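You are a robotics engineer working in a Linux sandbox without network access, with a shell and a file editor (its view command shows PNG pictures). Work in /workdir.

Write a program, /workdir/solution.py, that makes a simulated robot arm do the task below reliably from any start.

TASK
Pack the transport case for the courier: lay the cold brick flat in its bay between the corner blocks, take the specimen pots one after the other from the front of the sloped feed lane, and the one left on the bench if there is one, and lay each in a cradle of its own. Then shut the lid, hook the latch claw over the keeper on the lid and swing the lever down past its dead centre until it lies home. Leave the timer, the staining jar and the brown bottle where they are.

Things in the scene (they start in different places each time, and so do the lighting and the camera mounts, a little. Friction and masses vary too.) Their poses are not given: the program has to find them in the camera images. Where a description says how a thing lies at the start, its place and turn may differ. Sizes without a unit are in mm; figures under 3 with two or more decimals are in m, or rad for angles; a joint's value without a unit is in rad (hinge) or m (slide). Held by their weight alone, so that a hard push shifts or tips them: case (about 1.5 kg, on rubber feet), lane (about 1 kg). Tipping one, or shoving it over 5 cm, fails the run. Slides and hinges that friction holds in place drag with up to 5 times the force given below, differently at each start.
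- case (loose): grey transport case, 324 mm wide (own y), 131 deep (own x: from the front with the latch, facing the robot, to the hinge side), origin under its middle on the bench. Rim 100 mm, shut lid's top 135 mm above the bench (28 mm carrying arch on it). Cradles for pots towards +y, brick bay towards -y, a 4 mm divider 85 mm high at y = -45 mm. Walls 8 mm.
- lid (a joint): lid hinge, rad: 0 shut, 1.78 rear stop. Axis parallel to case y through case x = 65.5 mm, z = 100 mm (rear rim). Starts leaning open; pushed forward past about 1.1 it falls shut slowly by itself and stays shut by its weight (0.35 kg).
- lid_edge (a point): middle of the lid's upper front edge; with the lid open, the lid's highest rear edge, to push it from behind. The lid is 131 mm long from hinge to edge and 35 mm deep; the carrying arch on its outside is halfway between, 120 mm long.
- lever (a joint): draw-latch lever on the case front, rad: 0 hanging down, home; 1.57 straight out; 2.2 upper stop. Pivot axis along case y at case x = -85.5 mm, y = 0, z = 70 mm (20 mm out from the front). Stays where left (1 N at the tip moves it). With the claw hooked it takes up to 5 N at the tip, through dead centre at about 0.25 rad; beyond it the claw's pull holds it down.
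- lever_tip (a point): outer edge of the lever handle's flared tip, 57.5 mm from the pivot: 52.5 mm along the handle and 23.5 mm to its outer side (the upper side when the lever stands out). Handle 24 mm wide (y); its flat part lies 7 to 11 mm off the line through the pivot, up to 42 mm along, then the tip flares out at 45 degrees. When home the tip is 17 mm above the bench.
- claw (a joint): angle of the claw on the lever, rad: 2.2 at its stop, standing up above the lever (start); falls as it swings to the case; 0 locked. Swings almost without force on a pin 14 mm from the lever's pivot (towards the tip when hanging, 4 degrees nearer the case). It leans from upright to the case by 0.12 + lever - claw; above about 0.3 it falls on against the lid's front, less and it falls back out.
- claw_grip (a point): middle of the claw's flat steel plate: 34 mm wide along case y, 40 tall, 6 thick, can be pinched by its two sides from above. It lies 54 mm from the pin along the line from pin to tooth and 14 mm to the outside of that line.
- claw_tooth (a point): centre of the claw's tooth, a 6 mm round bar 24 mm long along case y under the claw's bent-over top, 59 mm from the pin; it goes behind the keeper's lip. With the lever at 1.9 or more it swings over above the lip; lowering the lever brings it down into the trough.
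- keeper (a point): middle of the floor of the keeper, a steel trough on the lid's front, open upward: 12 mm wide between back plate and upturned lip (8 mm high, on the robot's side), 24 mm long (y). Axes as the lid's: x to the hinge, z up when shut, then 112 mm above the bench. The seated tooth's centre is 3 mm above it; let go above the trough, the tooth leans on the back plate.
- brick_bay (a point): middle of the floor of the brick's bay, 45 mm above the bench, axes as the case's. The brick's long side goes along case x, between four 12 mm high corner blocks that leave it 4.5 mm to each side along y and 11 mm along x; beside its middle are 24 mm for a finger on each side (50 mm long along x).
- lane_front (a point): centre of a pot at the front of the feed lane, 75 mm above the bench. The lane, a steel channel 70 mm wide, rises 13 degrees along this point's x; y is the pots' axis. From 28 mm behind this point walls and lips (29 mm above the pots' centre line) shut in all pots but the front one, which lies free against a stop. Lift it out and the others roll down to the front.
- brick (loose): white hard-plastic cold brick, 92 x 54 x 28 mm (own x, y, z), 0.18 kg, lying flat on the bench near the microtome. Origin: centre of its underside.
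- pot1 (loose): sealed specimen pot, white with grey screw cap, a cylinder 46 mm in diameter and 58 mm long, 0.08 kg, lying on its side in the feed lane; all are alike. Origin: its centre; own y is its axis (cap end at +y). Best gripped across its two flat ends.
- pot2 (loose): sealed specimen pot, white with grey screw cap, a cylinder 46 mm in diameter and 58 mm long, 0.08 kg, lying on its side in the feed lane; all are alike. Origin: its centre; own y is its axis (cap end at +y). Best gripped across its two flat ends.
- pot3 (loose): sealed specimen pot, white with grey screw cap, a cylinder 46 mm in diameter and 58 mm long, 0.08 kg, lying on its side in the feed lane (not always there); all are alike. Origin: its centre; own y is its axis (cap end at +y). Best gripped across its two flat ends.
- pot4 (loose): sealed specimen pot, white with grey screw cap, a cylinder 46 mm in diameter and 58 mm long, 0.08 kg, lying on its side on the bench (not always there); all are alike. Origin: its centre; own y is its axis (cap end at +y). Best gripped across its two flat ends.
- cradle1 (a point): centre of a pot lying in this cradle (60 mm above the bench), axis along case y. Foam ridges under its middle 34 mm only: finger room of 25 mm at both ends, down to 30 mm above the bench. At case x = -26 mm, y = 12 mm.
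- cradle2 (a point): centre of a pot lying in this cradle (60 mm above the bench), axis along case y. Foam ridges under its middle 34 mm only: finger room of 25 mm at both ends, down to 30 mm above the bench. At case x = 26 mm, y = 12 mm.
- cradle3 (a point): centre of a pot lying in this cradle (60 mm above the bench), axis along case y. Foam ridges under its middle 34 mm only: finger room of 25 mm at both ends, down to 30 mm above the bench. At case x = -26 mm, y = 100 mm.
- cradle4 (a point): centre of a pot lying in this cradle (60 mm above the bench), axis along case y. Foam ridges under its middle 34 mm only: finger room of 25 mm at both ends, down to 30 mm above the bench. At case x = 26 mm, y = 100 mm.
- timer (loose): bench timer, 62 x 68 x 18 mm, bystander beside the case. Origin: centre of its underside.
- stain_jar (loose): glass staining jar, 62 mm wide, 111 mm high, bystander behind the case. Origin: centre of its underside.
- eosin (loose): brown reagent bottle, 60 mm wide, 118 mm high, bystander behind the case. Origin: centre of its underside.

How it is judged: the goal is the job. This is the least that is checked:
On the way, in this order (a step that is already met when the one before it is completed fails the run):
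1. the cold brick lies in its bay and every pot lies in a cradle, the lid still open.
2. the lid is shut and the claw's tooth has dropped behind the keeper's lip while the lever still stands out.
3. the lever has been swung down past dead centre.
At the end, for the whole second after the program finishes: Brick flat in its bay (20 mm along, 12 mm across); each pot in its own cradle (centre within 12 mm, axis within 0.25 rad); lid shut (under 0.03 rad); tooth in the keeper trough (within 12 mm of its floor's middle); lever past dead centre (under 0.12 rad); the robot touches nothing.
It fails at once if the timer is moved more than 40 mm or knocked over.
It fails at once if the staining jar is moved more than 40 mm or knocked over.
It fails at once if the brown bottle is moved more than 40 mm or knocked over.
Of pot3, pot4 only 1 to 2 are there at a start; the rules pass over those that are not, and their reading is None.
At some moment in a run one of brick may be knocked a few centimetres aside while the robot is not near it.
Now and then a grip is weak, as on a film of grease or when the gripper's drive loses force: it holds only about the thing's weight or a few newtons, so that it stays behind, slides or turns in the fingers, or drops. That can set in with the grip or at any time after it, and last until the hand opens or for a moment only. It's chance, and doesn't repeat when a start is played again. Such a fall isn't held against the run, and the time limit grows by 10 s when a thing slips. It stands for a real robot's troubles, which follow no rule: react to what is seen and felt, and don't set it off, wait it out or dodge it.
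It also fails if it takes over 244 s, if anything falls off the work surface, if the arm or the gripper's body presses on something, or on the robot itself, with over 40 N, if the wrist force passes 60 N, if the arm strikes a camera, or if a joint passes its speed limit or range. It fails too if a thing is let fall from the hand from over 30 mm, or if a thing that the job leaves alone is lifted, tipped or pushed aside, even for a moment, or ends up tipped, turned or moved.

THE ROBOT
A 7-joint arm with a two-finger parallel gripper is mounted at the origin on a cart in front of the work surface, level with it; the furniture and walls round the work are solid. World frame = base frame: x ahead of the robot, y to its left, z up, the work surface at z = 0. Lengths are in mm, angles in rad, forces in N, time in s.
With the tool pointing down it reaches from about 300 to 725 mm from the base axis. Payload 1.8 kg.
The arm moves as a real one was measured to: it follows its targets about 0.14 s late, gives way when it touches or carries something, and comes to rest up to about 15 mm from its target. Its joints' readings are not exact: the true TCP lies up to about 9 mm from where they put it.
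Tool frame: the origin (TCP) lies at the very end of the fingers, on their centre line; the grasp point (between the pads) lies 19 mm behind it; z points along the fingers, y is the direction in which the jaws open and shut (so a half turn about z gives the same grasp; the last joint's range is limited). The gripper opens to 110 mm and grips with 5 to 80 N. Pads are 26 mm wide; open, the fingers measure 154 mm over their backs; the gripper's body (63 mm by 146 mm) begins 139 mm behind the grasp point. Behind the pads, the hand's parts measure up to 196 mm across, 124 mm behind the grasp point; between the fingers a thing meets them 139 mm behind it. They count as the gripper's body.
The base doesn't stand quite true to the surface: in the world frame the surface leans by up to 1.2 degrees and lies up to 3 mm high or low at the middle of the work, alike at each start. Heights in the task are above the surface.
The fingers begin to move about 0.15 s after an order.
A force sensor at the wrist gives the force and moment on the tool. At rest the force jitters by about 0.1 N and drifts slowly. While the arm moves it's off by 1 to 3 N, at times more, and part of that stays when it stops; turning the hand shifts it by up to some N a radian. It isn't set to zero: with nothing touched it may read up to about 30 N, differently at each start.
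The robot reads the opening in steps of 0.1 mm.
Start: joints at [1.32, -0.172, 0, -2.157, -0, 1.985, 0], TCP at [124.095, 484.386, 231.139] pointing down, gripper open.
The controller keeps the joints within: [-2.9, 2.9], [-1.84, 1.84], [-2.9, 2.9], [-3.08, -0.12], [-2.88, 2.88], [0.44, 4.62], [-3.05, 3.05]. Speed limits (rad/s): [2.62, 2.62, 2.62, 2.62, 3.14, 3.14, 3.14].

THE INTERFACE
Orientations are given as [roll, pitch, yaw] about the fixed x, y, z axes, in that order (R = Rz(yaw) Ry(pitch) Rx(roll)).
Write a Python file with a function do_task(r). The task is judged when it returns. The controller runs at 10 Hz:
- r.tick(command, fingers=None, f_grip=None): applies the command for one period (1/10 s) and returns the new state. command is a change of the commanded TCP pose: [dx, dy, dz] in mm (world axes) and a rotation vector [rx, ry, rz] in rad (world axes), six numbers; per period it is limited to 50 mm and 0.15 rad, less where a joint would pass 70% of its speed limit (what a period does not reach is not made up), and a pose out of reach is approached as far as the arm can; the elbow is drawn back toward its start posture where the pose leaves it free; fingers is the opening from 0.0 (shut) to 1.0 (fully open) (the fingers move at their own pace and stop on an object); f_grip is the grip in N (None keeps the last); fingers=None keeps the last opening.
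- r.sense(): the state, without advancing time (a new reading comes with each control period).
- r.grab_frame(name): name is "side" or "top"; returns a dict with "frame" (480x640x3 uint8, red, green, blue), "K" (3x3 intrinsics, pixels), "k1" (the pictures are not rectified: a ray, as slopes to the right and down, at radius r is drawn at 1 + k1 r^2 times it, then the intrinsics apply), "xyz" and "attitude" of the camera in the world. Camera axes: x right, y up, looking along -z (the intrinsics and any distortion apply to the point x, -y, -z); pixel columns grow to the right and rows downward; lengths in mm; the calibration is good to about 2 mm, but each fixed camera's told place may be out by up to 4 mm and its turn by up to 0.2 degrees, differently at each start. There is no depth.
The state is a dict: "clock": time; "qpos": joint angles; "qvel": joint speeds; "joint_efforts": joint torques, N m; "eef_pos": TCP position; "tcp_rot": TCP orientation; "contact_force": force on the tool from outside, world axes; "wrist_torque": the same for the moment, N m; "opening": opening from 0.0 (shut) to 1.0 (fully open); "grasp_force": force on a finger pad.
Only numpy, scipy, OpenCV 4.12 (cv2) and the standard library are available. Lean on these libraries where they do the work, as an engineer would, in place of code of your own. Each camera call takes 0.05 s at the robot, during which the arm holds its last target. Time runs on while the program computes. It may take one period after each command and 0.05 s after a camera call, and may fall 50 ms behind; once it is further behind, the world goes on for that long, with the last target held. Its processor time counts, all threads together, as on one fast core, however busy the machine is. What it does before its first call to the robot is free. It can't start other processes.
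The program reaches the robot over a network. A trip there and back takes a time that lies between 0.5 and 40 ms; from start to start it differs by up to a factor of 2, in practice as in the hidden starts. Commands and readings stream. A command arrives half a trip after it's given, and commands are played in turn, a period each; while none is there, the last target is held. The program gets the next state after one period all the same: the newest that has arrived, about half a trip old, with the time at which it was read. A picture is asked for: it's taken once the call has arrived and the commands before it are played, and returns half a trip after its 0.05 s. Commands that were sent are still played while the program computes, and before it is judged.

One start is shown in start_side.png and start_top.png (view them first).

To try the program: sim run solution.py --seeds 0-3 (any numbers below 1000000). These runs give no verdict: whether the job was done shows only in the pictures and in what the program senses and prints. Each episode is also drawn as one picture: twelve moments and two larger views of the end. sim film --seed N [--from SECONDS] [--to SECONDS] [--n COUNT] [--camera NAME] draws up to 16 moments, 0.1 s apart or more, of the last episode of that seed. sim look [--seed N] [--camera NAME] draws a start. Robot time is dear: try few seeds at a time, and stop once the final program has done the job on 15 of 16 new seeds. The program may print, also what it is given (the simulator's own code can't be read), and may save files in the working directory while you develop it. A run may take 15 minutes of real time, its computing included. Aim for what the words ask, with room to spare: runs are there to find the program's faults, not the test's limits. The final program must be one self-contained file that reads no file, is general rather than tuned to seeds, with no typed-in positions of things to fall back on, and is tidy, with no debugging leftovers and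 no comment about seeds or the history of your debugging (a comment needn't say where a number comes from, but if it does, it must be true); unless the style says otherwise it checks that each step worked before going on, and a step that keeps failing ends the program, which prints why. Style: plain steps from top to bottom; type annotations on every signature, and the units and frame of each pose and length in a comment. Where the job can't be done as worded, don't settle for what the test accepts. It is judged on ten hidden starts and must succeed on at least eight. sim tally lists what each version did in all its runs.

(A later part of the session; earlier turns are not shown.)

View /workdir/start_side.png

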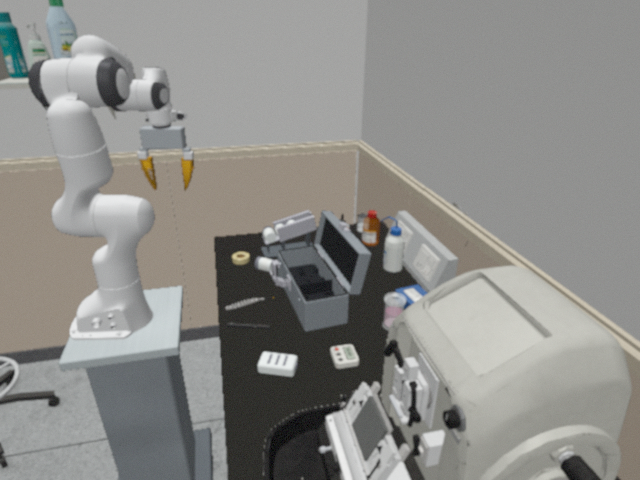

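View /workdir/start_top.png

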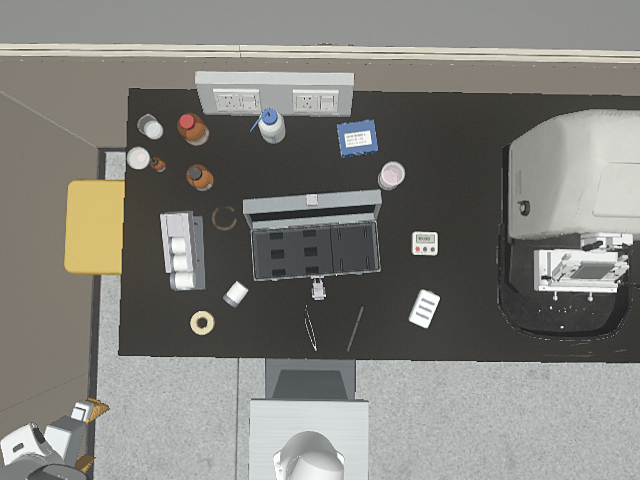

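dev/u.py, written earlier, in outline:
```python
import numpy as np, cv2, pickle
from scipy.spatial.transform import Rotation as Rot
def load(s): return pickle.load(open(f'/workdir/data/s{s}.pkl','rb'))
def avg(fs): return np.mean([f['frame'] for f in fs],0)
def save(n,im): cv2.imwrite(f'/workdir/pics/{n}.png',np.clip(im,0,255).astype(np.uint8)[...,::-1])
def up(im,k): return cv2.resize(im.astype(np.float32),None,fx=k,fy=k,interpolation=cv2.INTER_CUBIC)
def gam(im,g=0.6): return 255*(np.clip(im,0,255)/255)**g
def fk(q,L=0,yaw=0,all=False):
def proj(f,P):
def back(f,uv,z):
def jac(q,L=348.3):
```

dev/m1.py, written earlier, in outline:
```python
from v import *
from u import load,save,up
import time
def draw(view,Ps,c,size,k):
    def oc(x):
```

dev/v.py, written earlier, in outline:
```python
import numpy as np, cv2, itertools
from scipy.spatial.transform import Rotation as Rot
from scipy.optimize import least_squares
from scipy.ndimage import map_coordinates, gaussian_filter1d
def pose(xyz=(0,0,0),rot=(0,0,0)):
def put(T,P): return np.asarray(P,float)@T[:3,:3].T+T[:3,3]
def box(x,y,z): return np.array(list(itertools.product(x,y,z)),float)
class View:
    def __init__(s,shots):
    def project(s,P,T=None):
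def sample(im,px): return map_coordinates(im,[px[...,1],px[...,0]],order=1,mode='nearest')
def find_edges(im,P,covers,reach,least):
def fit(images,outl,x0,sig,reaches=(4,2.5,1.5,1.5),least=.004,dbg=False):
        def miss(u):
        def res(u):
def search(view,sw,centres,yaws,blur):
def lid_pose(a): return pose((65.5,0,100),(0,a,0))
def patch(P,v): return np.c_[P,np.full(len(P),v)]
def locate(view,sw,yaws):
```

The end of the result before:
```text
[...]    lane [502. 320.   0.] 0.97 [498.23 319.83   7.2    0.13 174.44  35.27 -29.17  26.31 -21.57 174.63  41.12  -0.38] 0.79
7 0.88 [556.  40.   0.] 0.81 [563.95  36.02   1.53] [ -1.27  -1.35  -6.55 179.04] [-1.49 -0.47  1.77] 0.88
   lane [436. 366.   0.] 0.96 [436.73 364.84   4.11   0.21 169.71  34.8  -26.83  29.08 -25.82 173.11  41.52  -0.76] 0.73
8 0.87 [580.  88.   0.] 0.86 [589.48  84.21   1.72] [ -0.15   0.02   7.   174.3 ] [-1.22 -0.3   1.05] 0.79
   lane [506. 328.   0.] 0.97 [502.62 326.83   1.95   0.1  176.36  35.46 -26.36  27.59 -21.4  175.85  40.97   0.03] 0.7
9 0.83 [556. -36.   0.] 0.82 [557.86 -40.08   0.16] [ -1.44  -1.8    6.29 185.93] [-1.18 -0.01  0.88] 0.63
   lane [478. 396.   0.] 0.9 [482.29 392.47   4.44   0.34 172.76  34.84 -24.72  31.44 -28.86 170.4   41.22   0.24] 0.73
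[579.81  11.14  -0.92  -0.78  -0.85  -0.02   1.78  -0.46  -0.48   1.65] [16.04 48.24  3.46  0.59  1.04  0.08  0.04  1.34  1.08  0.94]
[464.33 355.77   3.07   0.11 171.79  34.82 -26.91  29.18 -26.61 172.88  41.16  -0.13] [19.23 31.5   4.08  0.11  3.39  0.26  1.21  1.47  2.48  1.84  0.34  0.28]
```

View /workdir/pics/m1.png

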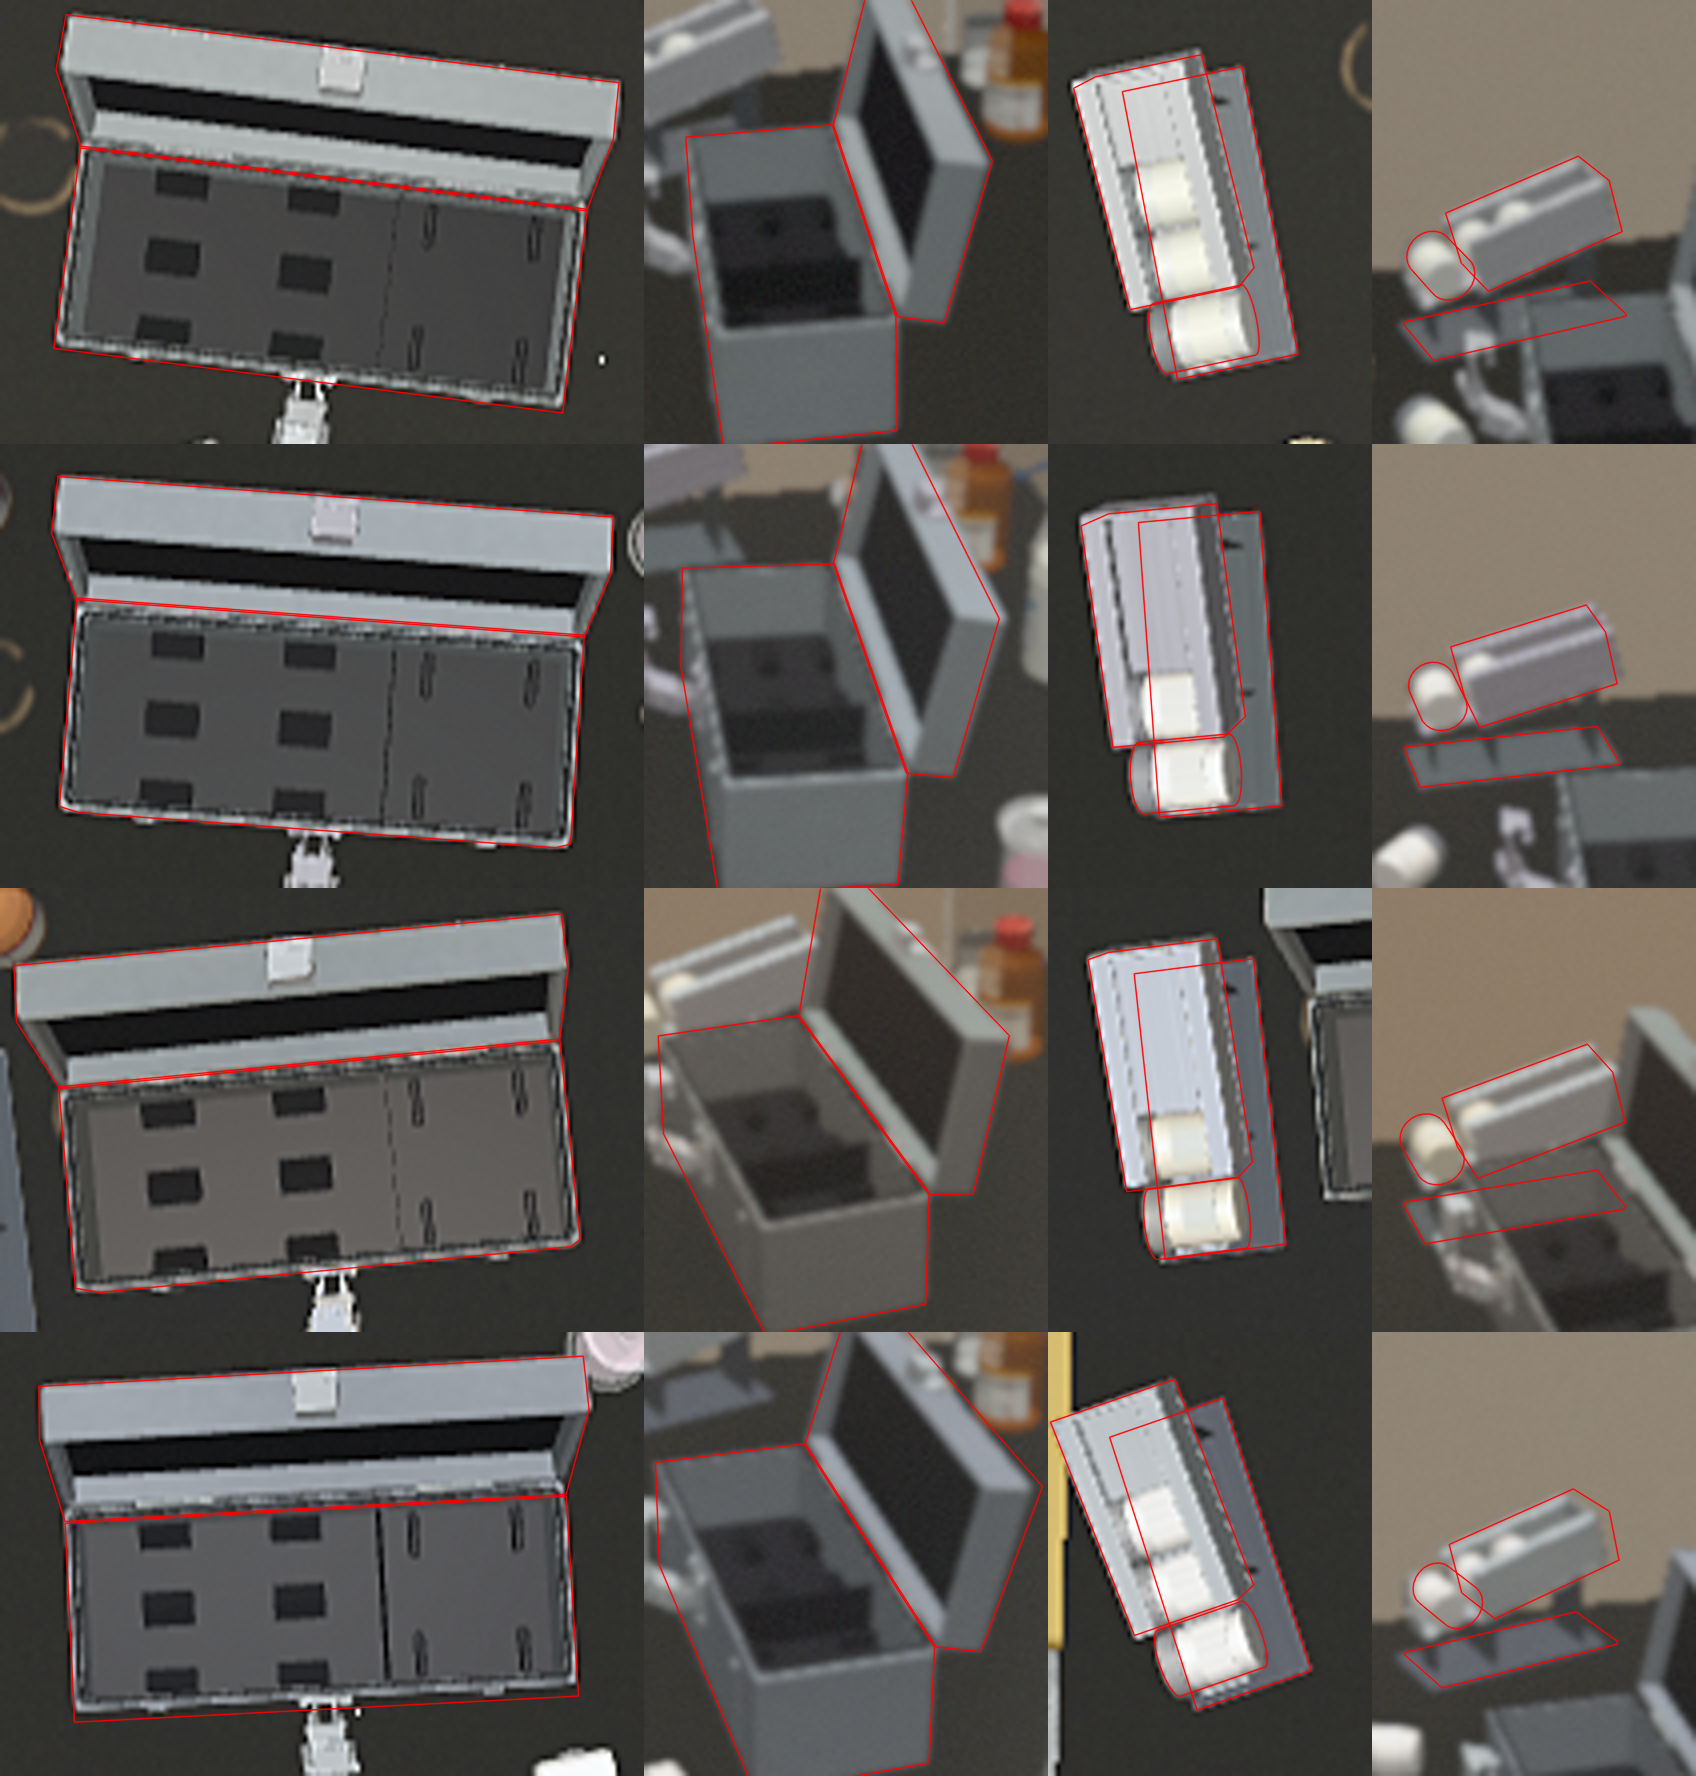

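```bash
cd /workdir; cat > dev/p1_head.py <<'E'
"""Pack the transport case: cold brick, specimen pots, lid and draw latch.

Lengths are in mm, angles in rad, forces in N, times in s. A pose is a 4x4 matrix.
Frames:
  world  the robot's base frame
  bench  the world frame, levelled so that the work surface is z = 0
  case   origin under the case's middle, x to the hinge, y to the cradles, z up
  lane   origin on the bench under the front pot, x towards the high end, z up
  tool   origin at the fingertips, z along the fingers, y along the jaws' travel
"""
from __future__ import annotations

import itertools
from dataclasses import dataclass
from typing import Any, Callable, Sequence

import cv2
import numpy as np
from scipy.ndimage import gaussian_filter1d, map_coordinates
from scipy.optimize import least_squares
from scipy.spatial.transform import Rotation

Array = np.ndarray
Numbers = Sequence[float] | Array


class Failure(Exception):
    """A step cannot be done; the message says why."""


# ---------------------------------------------------------------- geometry

def pose(xyz: Numbers = (0, 0, 0), rotvec: Numbers = (0, 0, 0)) -> Array:
    """Pose from a position (mm) and a rotation vector (rad)."""
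    matrix = np.eye(4)
    matrix[:3, :3] = cv2.Rodrigues(np.array(rotvec, float))[0]
    matrix[:3, 3] = xyz
    return matrix


def put(frame: Array, points: Numbers) -> Array:
    """Points (mm) given in `frame`, expressed in that frame's parent."""
    return np.asarray(points, float) @ frame[:3, :3].T + frame[:3, 3]


def gap(goal: Array, start: Array) -> Array:
    """Shift (mm) and rotation vector (rad) from one pose to another, in their parent's axes."""
    turn = Rotation.from_matrix(goal[:3, :3] @ start[:3, :3].T).as_rotvec()
    return np.r_[goal[:3, 3] - start[:3, 3], turn]


def shifted(start: Array, change: Numbers) -> Array:
    """Pose moved by a shift (mm) and an optional rotation vector (rad), in its parent's axes."""
    change = np.r_[change, np.zeros(6 - len(change))]
    moved = pose(rotvec=change[3:]) @ start
    moved[:3, 3] = start[:3, 3] + change[:3]
    return moved


def grid(xs: Numbers, ys: Numbers, zs: Numbers) -> Array:
    """All points with these coordinates (mm); two values each give a box's corners."""
    return np.array(list(itertools.product(xs, ys, zs)), float)


def cylinder(radius: float, y_from: float, y_to: float) -> Array:
    """Rim points (mm) of a cylinder about the y axis."""
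    angles = np.linspace(0, 2 * np.pi, 24, endpoint=False)
    return np.array([(radius * np.cos(a), y, radius * np.sin(a)) for y in (y_from, y_to) for a in angles])


def hand(xyz: Numbers, yaw: float = 0.0, pitch: float = 0.0, roll: float = 0.0) -> Array:
    """Tool pose at xyz (mm), pointing down with the jaws along y, then turned (rad).

    Positive pitch swings the fingertips towards +x, positive roll towards +y.
    """
    return pose(xyz, Rotation.from_euler("ZYX", [yaw, -pitch, np.pi + roll]).as_rotvec())


E
cat > dev/p2_arm.py <<'E'
# ---------------------------------------------------------------- the arm

# Modified Denavit-Hartenberg rows: a (mm), d (mm), alpha (rad).
LINKS = [(0, 333, 0), (0, 0, -np.pi / 2), (0, 316, np.pi / 2), (82.5, 0, np.pi / 2),
         (-82.5, 384, -np.pi / 2), (0, 0, np.pi / 2), (88, 0, np.pi / 2)]
FLANGE, FINGERTIPS = 107.0, 348.3  # mm along the last joint's z
FULL_OPENING = 110.0  # mm
# Model of the arm's softness, checked against its logged motion.
FLANGE_STIFFNESS = np.diag([400e-6] * 3 + [15.0] * 3)  # N m per mm^2, N m per rad^2
JOINT_STIFFNESS = np.diag([40.0, 30, 50, 25, 35, 25, 10])  # N m per rad
JOINT_FRICTION = np.array([1.1, 1.3, 0.8, 1.05, 0.9, 0.4, 0.4])  # N m
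PERIOD = 0.1  # s


def joint_frames(joints: Array) -> list[Array]:
    """Poses of the seven joints, world frame."""
    frames = [np.eye(4)]
    for (a, d, alpha), angle in zip(LINKS, joints):
        ca, sa, c, s = np.cos(alpha), np.sin(alpha), np.cos(angle), np.sin(angle)
        frames.append(frames[-1] @ np.array([[c, -s, 0, a], [s * ca, c * ca, -sa, -d * sa],
                                             [s * sa, c * sa, ca, d * ca], [0, 0, 0, 1]]))
    return frames[1:]


def tool_pose(joints: Array) -> Array:
    """Tool pose, world frame."""
    return joint_frames(joints)[-1] @ pose((0, 0, FINGERTIPS))


def jacobian(joints: Array, length: float) -> Array:
    """Motion (mm, rad; world axes) per joint angle of the point `length` mm beyond the last joint."""
    frames = np.array(joint_frames(joints))
    axes = frames[:, :3, 2]
    return np.c_[np.cross(axes, put(frames[-1], (0, 0, length)) - frames[:, :3, 3]), axes].T


class Arm:
    """Steers the calibrated tool pose in the bench frame, making up for friction and sag."""

    def __init__(self, robot: Any) -> None:
        self.robot = robot
        self.state = robot.sense()
        self.joint_errors = np.zeros(7)  # rad, true angle minus reading
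        self.world = np.eye(4)  # the world frame's pose in the bench frame
        self.aims = [tool_pose(self.state["qpos"])] * 3  # latest aims as the joints read them, world frame
        self.lead = np.zeros(6)  # mm, rad, world axes: how far the command is ahead of the aim
        self.sag = np.zeros(6)  # mm, rad, world axes: the integrated part of the lead
        self.tare = self.state["contact_force"]  # N, world axes

    def tcp(self) -> Array:
        """Where the tool is, bench frame."""
        return self.world @ tool_pose(self.state["qpos"] + self.joint_errors)

    def reading_to_bench(self) -> Array:
        """Takes a nearby tool pose as the joints read it (world frame) to the true one (bench frame)."""
        return self.tcp() @ np.linalg.inv(tool_pose(self.state["qpos"]))

    def aim(self) -> Array:
        """Where the tool was last asked to be, bench frame."""
        return self.reading_to_bench() @ self.aims[-1]

    def opening(self) -> float:
        """Gap between the pads, mm."""
        return self.state["opening"] * FULL_OPENING

    def force(self) -> Array:
        """Force on the tool (N, world axes) since the present move began."""
        return self.state["contact_force"] - self.tare

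    def step(self, target: Array, opening: float | None = None, grip: float | None = None) -> None:
        """Aim at `target` (bench frame) for one period; opening in mm, grip in N."""
        joints = self.state["qpos"]
        aim = np.linalg.inv(self.reading_to_bench()) @ target
        advance = gap(aim, self.aims[-1])
        now = tool_pose(joints)
        error = 0.75 * gap(self.aims[-2], now) + 0.25 * gap(self.aims[-3], now)
        tip, flange = jacobian(joints, FINGERTIPS), jacobian(joints, FLANGE)
        to_joints = np.linalg.pinv(tip)
        joint_error = np.clip(to_joints @ error, -0.02, 0.02)
        # Most of each joint's friction is supplied in the direction in which it should turn.
        torque = 0.7 * JOINT_FRICTION * np.clip(to_joints @ advance / 0.0015 + joint_error / 0.0065, -1, 1)
        stiffness = flange.T @ FLANGE_STIFFNESS @ flange + JOINT_STIFFNESS
        if np.linalg.norm(advance[:3]) < 10 and np.linalg.norm(advance[3:]) < 0.03:
            self.sag = self.sag + 0.19 * tip @ joint_error
        lead = self.sag + tip @ (np.linalg.solve(stiffness, torque) + 0.2 * joint_error) + 0.15 * advance
        fingers = None if opening is None else min(opening / FULL_OPENING, 1.0)
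        self.state = self.robot.tick(advance + lead - self.lead, fingers, grip)
        self.aims, self.lead = self.aims[1:] + [aim], lead

    def wait(self, seconds: float, opening: float | None = None, grip: float | None = None) -> None:
        """Hold the present aim; opening in mm, grip in N."""
        target = self.aim()
        for _ in range(round(seconds / PERIOD)):
            self.step(target, opening, grip)

    def relax(self, sag: Array) -> None:
        """Stop pressing: aim at where the tool is, with the lead (mm, rad) it had when free."""
        here = tool_pose(self.state["qpos"])
        self.lead = self.lead + gap(self.aims[-1], here)
        self.aims, self.sag = [here] * 3, sag
        self.step(self.tcp())

    def move(self, goal: Array, speed: float = 350.0, within: float | None = None, limit: float = 18.0,
             opening: float | None = None, watch: Callable[[], None] | None = None) -> bool:
        """Go straight to `goal` (bench frame) at up to `speed` mm/s, setting the opening (mm) on the way.

        Waits a short while to be `within` mm of it. `watch` is called every period.
        Stops and returns False if the force passes `limit` N.
        """
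        start, sag, self.tare = self.aim(), self.sag, self.state["contact_force"]
        way = gap(goal, start)
        seconds = np.pi / 2 * max(np.linalg.norm(way[:3]) / speed, np.linalg.norm(way[3:]) / 1.1, 0.25)
        count, over = int(np.ceil(seconds / PERIOD)), 0
        for i in range(1, count + (1 if within is None else 15)):
            self.step(shifted(start, way * (1 - np.cos(np.pi * min(i / count, 1))) / 2), opening)
            if watch is not None:
                watch()
            over = over + 1 if np.linalg.norm(self.force()) > limit else 0
            if over == 2:
                self.relax(sag)
                return False
            if i > count + 1 and np.linalg.norm(gap(goal, self.tcp())[:3]) < within:
                break
        return True

    def travel(self, goal: Array, speed: float = 350.0, within: float | None = None,
               opening: float | None = None, watch: Callable[[], None] | None = None) -> None:
        """A move on which nothing should be touched; arguments as for `move`."""
        if not self.move(goal, speed, within, opening=opening, watch=watch):
            raise Failure(f"the hand ran into something at {self.tcp()[:3, 3].round()} mm")


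E
cat > dev/p3_vis.py <<'E'
# ---------------------------------------------------------------- pictures

class View:
    """One camera's picture, with the camera's corrected pose."""

    def __init__(self, shots: list[dict], camera: Array | None = None) -> None:
        told = shots[0]
        self.rgb = np.mean([shot["frame"] for shot in shots], axis=0, dtype=np.float32) / 255
        self.grey = cv2.transform(self.rgb, np.full((1, 3), 1 / 3))
        self.light = cv2.pow(self.grey, 2.2)  # blurred edges are unbiased only in linear light
        self.focal, self.centre, self.k1 = np.diag(told["K"])[:2], told["K"][:2, 2], told["k1"]  # pixels
        told_pose = pose(told["xyz"], Rotation.from_euler("xyz", told["attitude"]).as_rotvec())
        self.camera = told_pose if camera is None else camera  # world frame as told, else bench frame

    def project(self, points: Array, camera: Array | None = None) -> Array:
        """Pixels of points (mm) given in the same frame as the camera's pose."""
        camera = self.camera if camera is None else camera
        local = (points - camera[:3, 3]) @ camera[:3, :3]
        slopes = local[..., :2] / local[..., 2:] * (-1, 1)
        return slopes * (1 + self.k1 * (slopes ** 2).sum(-1, keepdims=True)) * self.focal + self.centre


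def sample(image: Array, pixels: Array) -> Array:
    """Values of a one-channel image at (column, row) places."""
    return map_coordinates(image, [pixels[..., 1], pixels[..., 0]], order=1, mode="nearest")


def find_edges(image: Array, corners: Array, covers: list[Array], reach: float) -> tuple[Array, Array, Array]:
    """Look for bright-to-dark steps across the hull of `corners`, leaving out what `covers` hide.

    For points a pixel apart along the hull, returns their weights on the corners, their outward
    normals, and where the step lies along the normal (NaN if there is none). All in pixels.
    """
    first = cv2.convexHull(corners.astype(np.float32), returnPoints=False).ravel()
    second = np.roll(first, -1)
    sides = corners[second] - corners[first]
    lengths = np.linalg.norm(sides, axis=1)
    ends = np.cumsum(lengths)
    along = np.arange(0.5, ends[-1])
    side = np.searchsorted(ends, along)
    share = ((ends[side] - along) / lengths[side])[:, None]
    weights = np.eye(len(corners))[first[side]] * share + np.eye(len(corners))[second[side]] * (1 - share)
    normals = sides[side, ::-1] * (1, -1) / lengths[side, None]
    seen = np.ones(len(along), bool)
    for cover in covers:
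        hull = cv2.convexHull(cover.astype(np.float32))
        seen &= [cv2.pointPolygonTest(hull, point, False) < 0 for point in weights @ corners + 1.5 * normals]
    weights, normals = weights[seen], normals[seen]
    points = weights @ corners

    offsets = np.arange(-reach - 2, reach + 2.1, 0.25)
    profiles = sample(image, points[:, None] + offsets[:, None] * normals[:, None])
    fall = -gaussian_filter1d(profiles, 2.5, order=1, axis=1)[:, 8:-8]
    peak = np.clip(fall.argmax(axis=1), 1, fall.shape[1] - 2)
    before, at, after = (fall[np.arange(len(fall)), peak + i] for i in (-1, 0, 1))
    offset = offsets[8 + peak] + 0.125 * (before - after) / np.minimum(before - 2 * at + after, -1e-9)
    found = (peak == fall.argmax(axis=1)) & (at > 0.001)
    return weights, normals, np.where(found, (points * normals).sum(axis=1) + offset, np.nan)


def fit_outlines(parts: list[tuple[View | None, Array | None]], outlines: Callable[[Array], list[Array]],
                 guess: Numbers, spread: Numbers, reaches: Numbers = (4, 2.5, 1.5, 1.5)) -> tuple[Array, Array]:
    """Adjust a model until the outlines of its convex parts lie on edges in the pictures.

    `outlines` gives each part's corner pixels for a parameter vector. `parts` gives for each the
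    view in which it hides the other parts (or None), and an image in which it is brighter than its
    surround (or None if it only hides). `spread` is how far the guess may be out, `reaches` how many
    pixels are searched in each round. Returns the parameters and each part's matched share of outline.
    """
    guess, spread, change = np.array(guess, float), np.array(spread, float), np.zeros(len(guess))
    for reach in reaches:
        corners = outlines(guess + change * spread)
        edges = {}
        for i, (view, image) in enumerate(parts):
            covers = [corners[j] for j, other in enumerate(parts) if j != i and view and other[0] is view]
            if image is not None:
                edges[i] = find_edges(image, corners[i], covers, reach)

        def misses(trial: Array) -> list[Array]:
            pixels = outlines(guess + trial * spread)
            return [((weights @ pixels[i]) * normals).sum(axis=1) - places
                    for i, (weights, normals, places) in edges.items()]

        def residuals(trial: Array) -> Array:
            miss = np.nan_to_num(np.concatenate(misses(trial))) * 4 / reach
            return np.r_[np.sign(miss) * np.sqrt(np.log1p(miss ** 2)) * reach / 3, trial]

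        change = least_squares(residuals, change, max_nfev=5).x
    return guess + change * spread, np.array([(abs(m) < 0.8).sum() / max(len(m), 1) for m in misses(change)])


def swatch(*patches: tuple[Array, float]) -> Array:
    """Rows of x, y, z (mm, a thing's own frame) and the grey level (0..1) seen there from above."""
    return np.vstack([np.c_[points, np.full(len(points), grey)] for points, grey in patches])


def search(view: View, pattern: Array, places: Array, yaws: Numbers, blur: float) -> tuple[Array, float]:
    """Best x, y, z (mm), yaw (rad) of a swatch among these, and its correlation; blur in pixels."""
    image = cv2.GaussianBlur(view.grey, (0, 0), blur)
    wanted = pattern[:, 3] - pattern[:, 3].mean()
    scores = []
    for yaw in yaws:
        pixels = view.project(places[:, None] + put(pose(rotvec=(0, 0, yaw)), pattern[:, :3]))
        seen = cv2.remap(image, pixels.astype(np.float32), None, cv2.INTER_LINEAR)
        seen -= seen.mean(axis=1, keepdims=True)
        scores.append(seen @ wanted / np.linalg.norm(wanted) / (np.linalg.norm(seen, axis=1) + 0.05))
    turn, place = np.unravel_index(np.argmax(scores), np.shape(scores))
    return np.r_[places[place], yaws[turn]], float(scores[turn][place])


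E
cat > dev/exp3_tail.py <<'E'
import pickle
FINGER_PROFILE=np.array([(0,1.8),(10,7.8),(20,13.3),(30,18.1),(40,22.4),(55,27.7),(72,32.3)])
SHUT=np.vstack([grid((-12.6,12.6),(-t,t),[-d]) for d,t in FINGER_PROFILE])
ROOT=grid((-16,16),(-42,42),(-72,-150))
def calib(shots):
    parts=[];items=[]
    for q,views in shots:
        for k,v in enumerate(views):
            if k==0 and tool_pose(q)[2,2]<-.95: continue
            lin=cv2.pow(v.rgb,2.2)
            parts+=[(v,lin[...,0]-lin[...,2]),(v,None)]
    def outl(x):
        o=[]
        for q,views in shots:
            T=tool_pose(q+x[:7])
            for k,v in enumerate(views):
                if k==0 and tool_pose(q)[2,2]<-.95: continue
                c=shifted(v.camera,x[7+6*k:13+6*k]);o+=[v.project(put(T,SHUT),c),v.project(put(T,ROOT),c)]
        return o
    return fit_outlines(parts,outl,np.zeros(19),[.004]*7+([2.5]*3+[.002]*3)*2,(6,3,2,1.5))
def lid_pose(a): return pose((65.5,0,100),(0,a,0))
ys=np.linspace(-150,150,9)
CASE_SW=swatch((put(lid_pose(1.78),grid([-131],ys,[8,27])),.7),(put(lid_pose(1.78),grid([-70],ys[1:-1],[27])),.1),(grid([150],ys,[220]),.2),
  (grid([-45,0,45],ys[1:-1],[45]),.33),(grid([-80],ys[abs(ys)>30],[100]),.2),(grid([-45,0,45],[-176,176],[100]),.2),(grid([100,120],[-176,176],[225]),.2),(grid([-45,0,45],[-157,157],[100]),.45))
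def do_task(r):
    a=Arm(r);D={'cal':[],'touch':[]}
    def shot(n=1): return [[r.grab_frame(c) for _ in range(n)] for c in('top','side')]
    D['start']=shot(2)
    shots=[]
    for T in [hand((420,340,190),.3,.5),hand((530,60,180),0,.5),hand((540,-20,180)),hand((430,-260,180),-.2,.5),hand((400,-260,140))]:
        a.travel(T,within=1.5,opening=0);a.wait(.2);q0=a.state['qpos'];f=shot();a.state=r.sense();q=(q0+a.state['qpos'])/2
        print(round(a.state['clock'],1),gap(T,a.tcp()).round(3),abs(q0-a.state['qpos']).max().round(4))
        D['cal'].append((q,f));shots.append((q,[View(x) for x in f]))
    a.travel(hand((310,0,220)),within=3)
    D['look']=shot(2)
    t=r.sense()['clock'];x,sh=calib(shots);a.wait(.1);print('calib',a.state['clock']-t,x.round(4),sh.round(2))
    a.joint_errors=x[:7]
    V=[View(f,shifted(View(f).camera,x[7+6*k:13+6*k])) for k,f in enumerate(D['look'])]
    c,_=search(V[0],CASE_SW,grid(np.arange(400,720,10),np.arange(-250,250,10),[0]),np.arange(-.4,.41,.1),2.5)
    c,_=search(V[0],CASE_SW,c[:3]+grid(np.arange(-10,11,2),np.arange(-10,11,2),[0]),c[3]+np.arange(-.12,.121,.02),1.5)
    def oc(x):
        T=pose(x[:3],(x[3],x[4],0))@pose(rotvec=(0,0,x[5]))
        return [v.project(put(T,P)) for v in V for P in(grid([-65.5,65.5],[-162,162],[1.5,100]),put(lid_pose(x[6]),grid([-131,0],[-162,162],[0,35])))]
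    c,sh=fit_outlines([(v,v.light) for v in V for _ in'ab'],oc,[*(c[:3]+[8,0,0]),0,0,c[3],1.78],[10,10,6,.015,.015,.05,.1]);print('case',c.round(3),sh.round(2))
    C=pose(c[:3],(c[3],c[4],0))@pose(rotvec=(0,0,c[5]));D['C']=C;Ci=np.linalg.inv(C)
    def touch(name,T,d):
        a.travel(T,speed=200,within=1);a.wait(.2);log=[]
        hit=not a.move(shifted(T,d),20,within=.3,limit=3,watch=lambda:log.append((a.state['qpos'],a.force())))
        q=log[-1][0];D['touch'].append((name,log))
        print(name,hit,'case',put(Ci,tool_pose(q+x[:7])[:3,3]).round(1),'world',tool_pose(q+x[:7])[:3,3].round(1),log[-1][1].round(1),round(a.state['clock'],1))
        a.travel(T,speed=100)
    a.travel(C@hand((0,-100,200)))
    touch('bayfloor',C@hand((0,-100,55)),(0,0,-20))
    touch('-y',C@hand((0,-130,80)),-20*C[:3,1])
    touch('+x',C@hand((35,-100,80)),20*C[:3,0])
    touch('-x',C@hand((-35,-100,80)),-20*C[:3,0])
    a.travel(C@hand((0,-100,130)));a.travel(C@hand((0,125,130)))
    touch('+y',C@hand((0,130,80)),20*C[:3,1])
    a.travel(C@hand((0,125,180)))
    for p in [(320,200),(330,-330)]:
        a.travel(hand((*p,180)));touch('bench',hand((*p,14)),(0,0,-28));a.travel(hand((*p,180)))
    pickle.dump(D,open('data/exp3_%d.pkl'%(D['start'][0][0]['xyz'][0]*10),'wb'))
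E
cat dev/p1_head.py dev/p2_arm.py dev/p3_vis.py dev/exp3_tail.py > dev/exp3.py; sim run dev/exp3.py --seeds 9-9
```

```text
seed 9: ran (54.69 s, 0.47 s of it while the program computed)
  peaks (forces smoothed over 0.04 s; joint_speed as a share of its limit): {'wrist_N': 9.89, 'joint_speed': 0.45}
  printed:
    3.7 [-0.37  -1.252  0.074 -0.    -0.002  0.002] 0.0038
    5.9 [-6.010e-01  6.620e-01 -1.433e+00  3.000e-03  1.000e-03  0.000e+00] 0.0206
    8.0 [-0.737  0.951  0.458  0.003 -0.001  0.002] 0.0101
    10.7 [ 0.055 -1.532 -0.77  -0.005  0.005 -0.003] 0.018
    13.2 [-3.640e-01  1.325e+00  2.320e-01  1.000e-03 -2.000e-03 -1.000e-03] 0.007
    calib 0.4916999999999998 [-1.2000e-03  2.8000e-03 -2.1000e-03 -4.7000e-03 -6.0000e-04 -2.0000e-03
      1.7000e-03 -1.6967e+00 -7.6210e-01  4.8560e-01 -3.0000e-04  1.2000e-03
      1.5000e-03  1.6655e+00  7.5420e-01 -4.5170e-01 -0.0000e+00 -1.3000e-03
     -2.3000e-03] [1.   0.93 1.   1.   1.   1.   1.   1.  ]
    case [ 5.62673e+02 -4.02400e+01 -1.63000e-01 -1.30000e-02 -7.00000e-03
      6.30000e-02  1.76700e+00] [0.91 0.91 0.84 0.82]
    bayfloor True case [   0.2 -100.2   44. ] world [ 568.8 -139.7   45.2] [-2.5  0.9  7. ] 20.3
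    -y True case [  -1.4 -143.1   79.9] world [ 569.7 -182.1   81.6] [-1.5  4.   1.2] 24.3
    +x True case [ 45.6 -99.4  80.4] world [ 613.9 -135.5   81.8] [-4.3 -0.1  1.9] 28.1
    -x True case [ -44.  -101.    79.8] world [ 524.5 -142.8   80.7] [ 4.8  0.3 -2.2] 32.1
    +y True case [ -0.8 140.7  80.5] world [552.4 101.1  78.5] [ 0.5 -5.4  0.7] 37.5
    bench True case [-226.5  255.7    1.9] world [320.5 200.6  -3.1] [-3.1 -1.  10. ] 44.0
    bench True case [-250.3 -274.4   -5.5] world [ 330.2 -330.    -3.8] [-1.9  1.2  8.3] 52.2
seed 9 drawn, picture: /workdir/pics/film_13_9.png
1 run
```

```bash
cd /workdir; python3 - <<'E'
s=open('dev/exp3_tail.py').read()
s=s.replace("import pickle","import pickle\nnp.set_printoptions(suppress=True,linewidth=200)")
s=s.replace("    touch('+x',C@hand((35,-100,80)),20*C[:3,0])\n","").replace("    touch('-y',C@hand((0,-130,80)),-20*C[:3,1])\n","")
s=s.replace("[(320,200),(330,-330)]","[(330,430),(330,-380),(660,-410)]").replace("hand((*p,14)),(0,0,-28)","hand((*p,10)),(0,0,-22)")
open('dev/exp3_tail.py','w').write(s)
E
cat dev/p1_head.py dev/p2_arm.py dev/p3_vis.py dev/exp3_tail.py > dev/exp3.py; sim run dev/exp3.py --seeds 4-6
```

```text
seed 4: ran (54.78 s, 0.45 s of it while the program computed)
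  peaks (forces smoothed over 0.04 s; joint_speed as a share of its limit): {'wrist_N': 10.38, 'joint_speed': 0.64}
  printed:
    3.7 [-0.383 -1.245  0.071 -0.    -0.002  0.002] 0.0038
    5.9 [-0.599  0.658 -1.432  0.003  0.001  0.   ] 0.0206
    8.0 [-0.734  0.958  0.464  0.003 -0.001  0.002] 0.0101
    10.7 [ 0.042 -1.548 -0.778 -0.005  0.005 -0.003] 0.0187
    13.2 [-0.343  1.376  0.226  0.001 -0.002 -0.001] 0.007
    calib 0.49160000000000004 [-0.0021  0.0035 -0.0026 -0.0064 -0.0006 -0.0028  0.0021  1.2561 -2.3332  1.0654 -0.0015 -0.0011  0.0024 -0.8046  1.7818  0.2878  0.0006 -0.     -0.0009] [1.   0.55 1.   1.   0.87 1.   1.   1.  ]
    case [599.704   9.633  -1.296  -0.01   -0.013  -0.104   1.776] [0.91 0.89 0.86 0.84]
    bayfloor True case [   0.2 -100.1   44.8] world [588.9 -89.5  44.4] [-2.6  0.6  6.7] 20.3
    -x True case [ -44.1 -100.3   80.1] world [544.4 -84.8  79.1] [ 4.4 -0.7 -2.2] 24.1
    +y True case [ -2.4 140.4  81.5] world [610.8 150.3  78.9] [-1.2 -4.4  1. ] 29.5
    bench True case [-311.2  390.5    6.1] world [330.6 430.3  -3. ] [-1.8 -2.2  7.7] 36.5
    bench True case [-227.5 -415.3   -3.8] world [ 330.5 -379.9   -4.8] [-2.3  2.5  9.7] 45.3
    bench True case [ 102.4 -411.4   -3.7] world [ 658.9 -410.2   -0. ] [-1.6  1.   4.9] 52.3
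seed 5: ran (55.15 s, 0.54 s of it while the program computed)
  peaks (forces smoothed over 0.04 s; joint_speed as a share of its limit): {'wrist_N': 10.39, 'joint_speed': 0.62}
  printed:
    3.6 [-0.509 -1.389  0.017 -0.001 -0.002  0.004] 0.0053
    5.8 [-0.507 -0.541 -1.124 -0.001 -0.001  0.001] 0.0127
    8.0 [-0.712  0.972  0.409  0.003 -0.001  0.002] 0.0109
    10.8 [-0.063 -1.428 -0.924 -0.004  0.006 -0.004] 0.0161
    13.3 [ 0.4    2.499  0.242  0.003 -0.003 -0.   ] 0.008
    calib 0.5582999999999991 [-0.0018  0.0021 -0.0025 -0.0058 -0.0021 -0.0032  0.0007 -0.0123 -0.6127  1.0518 -0.0003 -0.0001  0.0011  0.4954  0.4525 -1.7293 -0.0004 -0.0004 -0.0009] [1.   0.4  1.   1.   0.85 1.   1.   1.  ]
    case [604.155  25.934  -0.285  -0.011  -0.028  -0.056   1.784] [0.93 0.88 0.79 0.7 ]
    bayfloor True case [   0.  -100.2   44.9] world [597.3 -73.6  45.5] [-3.1  0.3  6.8] 20.5
    -x True case [ -44.1 -100.3   79.7] world [552.3 -70.9  79.1] [ 4.2 -0.2 -2.6] 24.3
    +y True case [ -1.8 140.2  81.6] world [607.9 166.9  79.9] [-1.2 -4.5  0.9] 29.7
    bench True case [-295.3  388.9   10.5] world [331.  430.9  -2. ] [-2.  -2.5  8.2] 36.8
    bench True case [-250.5 -420.    -0.5] world [ 330.5 -379.4   -3.9] [-2.5  3.   9.7] 46.2
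    bench True case [  78.7 -431.9   -4.8] world [ 658.5 -409.7    1.3] [-1.6  0.3  4.7] 52.6
seed 6: ran (55.51 s, 0.52 s of it while the program computed)
  peaks (forces smoothed over 0.04 s; joint_speed as a share of its limit): {'wrist_N': 10.37, 'joint_speed': 0.62}
  printed:
    3.6 [-0.513 -1.379  0.021 -0.001 -0.002  0.004] 0.0053
    5.8 [-0.511 -0.536 -1.127 -0.001 -0.001  0.001] 0.0127
    8.0 [-0.715  0.973  0.407  0.003 -0.001  0.002] 0.0109
    10.8 [-0.064 -1.43  -0.926 -0.005  0.006 -0.004] 0.0161
    13.3 [ 0.394  2.496  0.24   0.003 -0.003 -0.   ] 0.008
    calib 0.5333000000000006 [-0.0008  0.0021 -0.0021 -0.006  -0.0004 -0.0023  0.0027  0.2247  0.3035  1.4099  0.0007 -0.0001 -0.0013 -0.9841  0.1096 -2.2041 -0.0012 -0.0003  0.0021] [1.   0.98 1.   1.   0.92 1.   0.98 1.  ]
    case [586.651 -62.959  -0.439  -0.014  -0.01   -0.033   1.763] [0.89 0.82 0.81 0.74]
    bayfloor True case [   0.2 -100.2   44.3] world [ 583.1 -162.5   45.2] [-2.7  0.7  7. ] 20.6
    -x True case [ -44.7 -100.    80.6] world [ 537.9 -160.4   81. ] [ 5.4 -0.7 -2.2] 24.5
    +y True case [ -1.3 139.3  79.7] world [589.1  77.4  77.4] [-0.3 -4.6  0.2] 29.8
    bench True case [-271.9  483.9    7.6] world [330.6 429.5  -2.1] [-1.9 -3.1  8.3] 37.2
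    bench True case [-245.7 -324.6   -5.4] world [ 330.5 -379.4   -4. ] [-2.1  2.9  9.7] 46.6
    bench True case [  83.1 -344.2   -3.8] world [ 658.5 -409.7    1.2] [-1.9  1.   4.5] 53.0
seed 4 drawn, picture: /workdir/pics/film_16_4.png
seed 5 drawn, picture: /workdir/pics/film_16_5.png
seed 6 drawn, picture: /workdir/pics/film_16_6.png
3 run
```

```bash
cd /workdir/dev; cat > m2.py <<'E'
from exp3 import *
from u import save,up
from m1 import draw
import glob
np.set_printoptions(suppress=True,precision=2,linewidth=170)
SL=pose((0,0,75),(0,-np.radians(13),0))
from v import LANE_SW
def sets():
    for fn in sorted(glob.glob('../data/exp3_*.pkl')):
        D=pickle.load(open(fn,'rb'));x,_=calib([(q,[View(a) for a in f]) for q,f in D['cal']])
        yield D,x,[View(f,shifted(View(f).camera,x[7+6*k:13+6*k])) for k,f in enumerate(D['look'])]
BENCH=pose((500,0,0),(.0022,-.0155,0))@pose((-500,0,0))
def flat(x): return pose(x[:3],(0,0,x[3]))
if __name__=='__main__':
  acc=[];acs=[];acl=[]
  for D,x,V in sets():
    for v in V: v.camera=np.linalg.inv(BENCH)@v.camera
    C=D['C'];c=[*C[:2,3],0,np.arctan2(C[1,0],C[0,0])]
    def oc(x):
        T=flat(x);return [v.project(put(T,P)) for v in V for P in(grid([-65.5-x[5],65.5+x[5]],[-162-x[6],162+x[6]],[x[7],100]),put(lid_pose(x[4]),grid([-131-x[8],0],[-162-x[6],162+x[6]],[0,35+x[9]])))]
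    c,sh=fit_outlines([(v,v.light) for v in V for _ in'ab'],oc,[*c,1.78,0,0,1,0,0],[5,5,3,.02,.05,2,2,2,2,2]);print('case',c,sh)
    T=flat(c)
    for n,log in D['touch']: print('   ',n,put(np.linalg.inv(BENCH@T),tool_pose(log[-1][0]+x[:7])[:3,3]),end='')
    print()
    l,_=search(V[0],LANE_SW,grid(np.arange(400,600,10),np.arange(250,500,10),[0]),np.arange(-.4,.41,.1),2.5)
    def ol(x):
        T=flat(x);B=put(SL,grid([x[11],x[4]],[-x[5],x[5]],[x[6],x[7]]));Pl=grid(x[8:10],[-x[10],x[10]],[0,3]);Po=put(SL,cylinder(23,-29,29))
        return [v.project(put(T,P)) for v in V for P in(B,Pl,Po)]
    l,q=fit_outlines([(v,v.light) for v in V for _ in'abc'],ol,[*l,172,35,-27,30,-27,172,41,28],[10,10,1,.05,10,4,4,4,10,10,5,1]);print('lane',l,q)
    xs,ys_=np.meshgrid(np.arange(80,-150,-.25),np.arange(180,-180,-.25),indexing='ij')
    px=V[0].project(put(T,np.stack([xs,ys_,np.where(xs<-70,120,52)],-1))).astype(np.float32);acc.append(cv2.remap(V[0].rgb*255,px,None,cv2.INTER_CUBIC))
    zs,xs=np.meshgrid(np.arange(170,0,-.25),np.arange(-160,-40,.25),indexing='ij')
    px=V[1].project(put(T,np.stack([xs,0*xs-12,zs],-1))).astype(np.float32);im=cv2.remap(V[1].rgb*255,px,None,cv2.INTER_CUBIC);im[::40,::4]=im[::4,::40]=(255,0,0);acs.append(im)
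  im=np.mean(acc,0)*1.3;im[::40,::4]=im[::4,::40]=(255,0,0);save('casetop',im);save('latchside',np.hstack(acs))
E
python3 m2.py
```

View /workdir/pics/casetop.png

View /workdir/pics/latchside.png

```text
case [562.21 -39.14  -2.57   0.07   1.81  -0.69  -0.13   4.52   0.42  -2.33] [0.91 0.98 0.89 0.74]
    bayfloor [   0.63 -100.69   46.96]    -y [  -0.72 -143.05   83.48]    +x [ 46.43 -99.48  82.91]    -x [ -43.24 -100.84   83.17]    +y [  0.7  140.67  80.  ]    bench [-225.34  255.25    1.83]    bench [-250.8  -274.78    2.14]
lane [477.   392.17   0.62   0.34 175.28  35.01 -27.22  28.22 -27.46 171.51  41.54  27.87] [1.   0.91 0.8  0.65 0.83 0.22]
case [602.56  27.04  -2.37  -0.05   1.8   -1.83  -0.51   3.4    0.02  -2.36] [0.94 0.99 0.83 0.68]
    bayfloor [   0.71 -100.67   46.57]    -x [ -43.85 -100.2    80.82]    +y [ -0.75 140.16  80.18]    bench [-292.38  389.03    2.01]    bench [-250.37 -420.15    1.94]    bench [  78.79 -433.23    2.16]
lane [457.82 410.15   0.81  -0.01 168.06  34.99 -27.27  29.22 -27.45 170.76  41.08  27.79] [0.91 0.96 0.95 0.58 0.87 0.38]
case [586.09 -61.71  -3.45  -0.03   1.8   -0.88  -0.22   4.93   0.97  -2.63] [0.9  0.91 0.85 0.69]
    bayfloor [   0.65 -100.75   47.73]    -x [-44.06 -99.81  84.25]    +y [  0.11 139.32  79.29]    bench [-269.73  483.57    3.04]    bench [-246.22 -325.07    2.96]    bench [  82.54 -345.77    3.14]
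lane [502.65 323.34   0.11   0.12 173.21  35.45 -27.58  27.82 -25.95 171.85  41.04  27.94] [0.95 0.93 0.85 0.79 0.89 0.18]
case [599.28  10.75  -3.89  -0.1    1.79  -0.7   -0.5    3.63   0.15  -1.38] [0.9  1.   0.87 0.79]
    bayfloor [   0.51 -100.6    47.08]    -x [ -43.71 -100.31   82.45]    +y [ -1.5  140.34  80.74]    bench [-309.74  390.19    2.62]    bench [-227.96 -415.88    2.6 ]    bench [ 101.91 -412.74    2.32]
lane [477.25 395.13   0.9    0.06 166.62  34.81 -27.17  29.16 -29.44 168.99  41.    27.42] [0.87 0.94 0.95 0.7  0.91 0.32]
```

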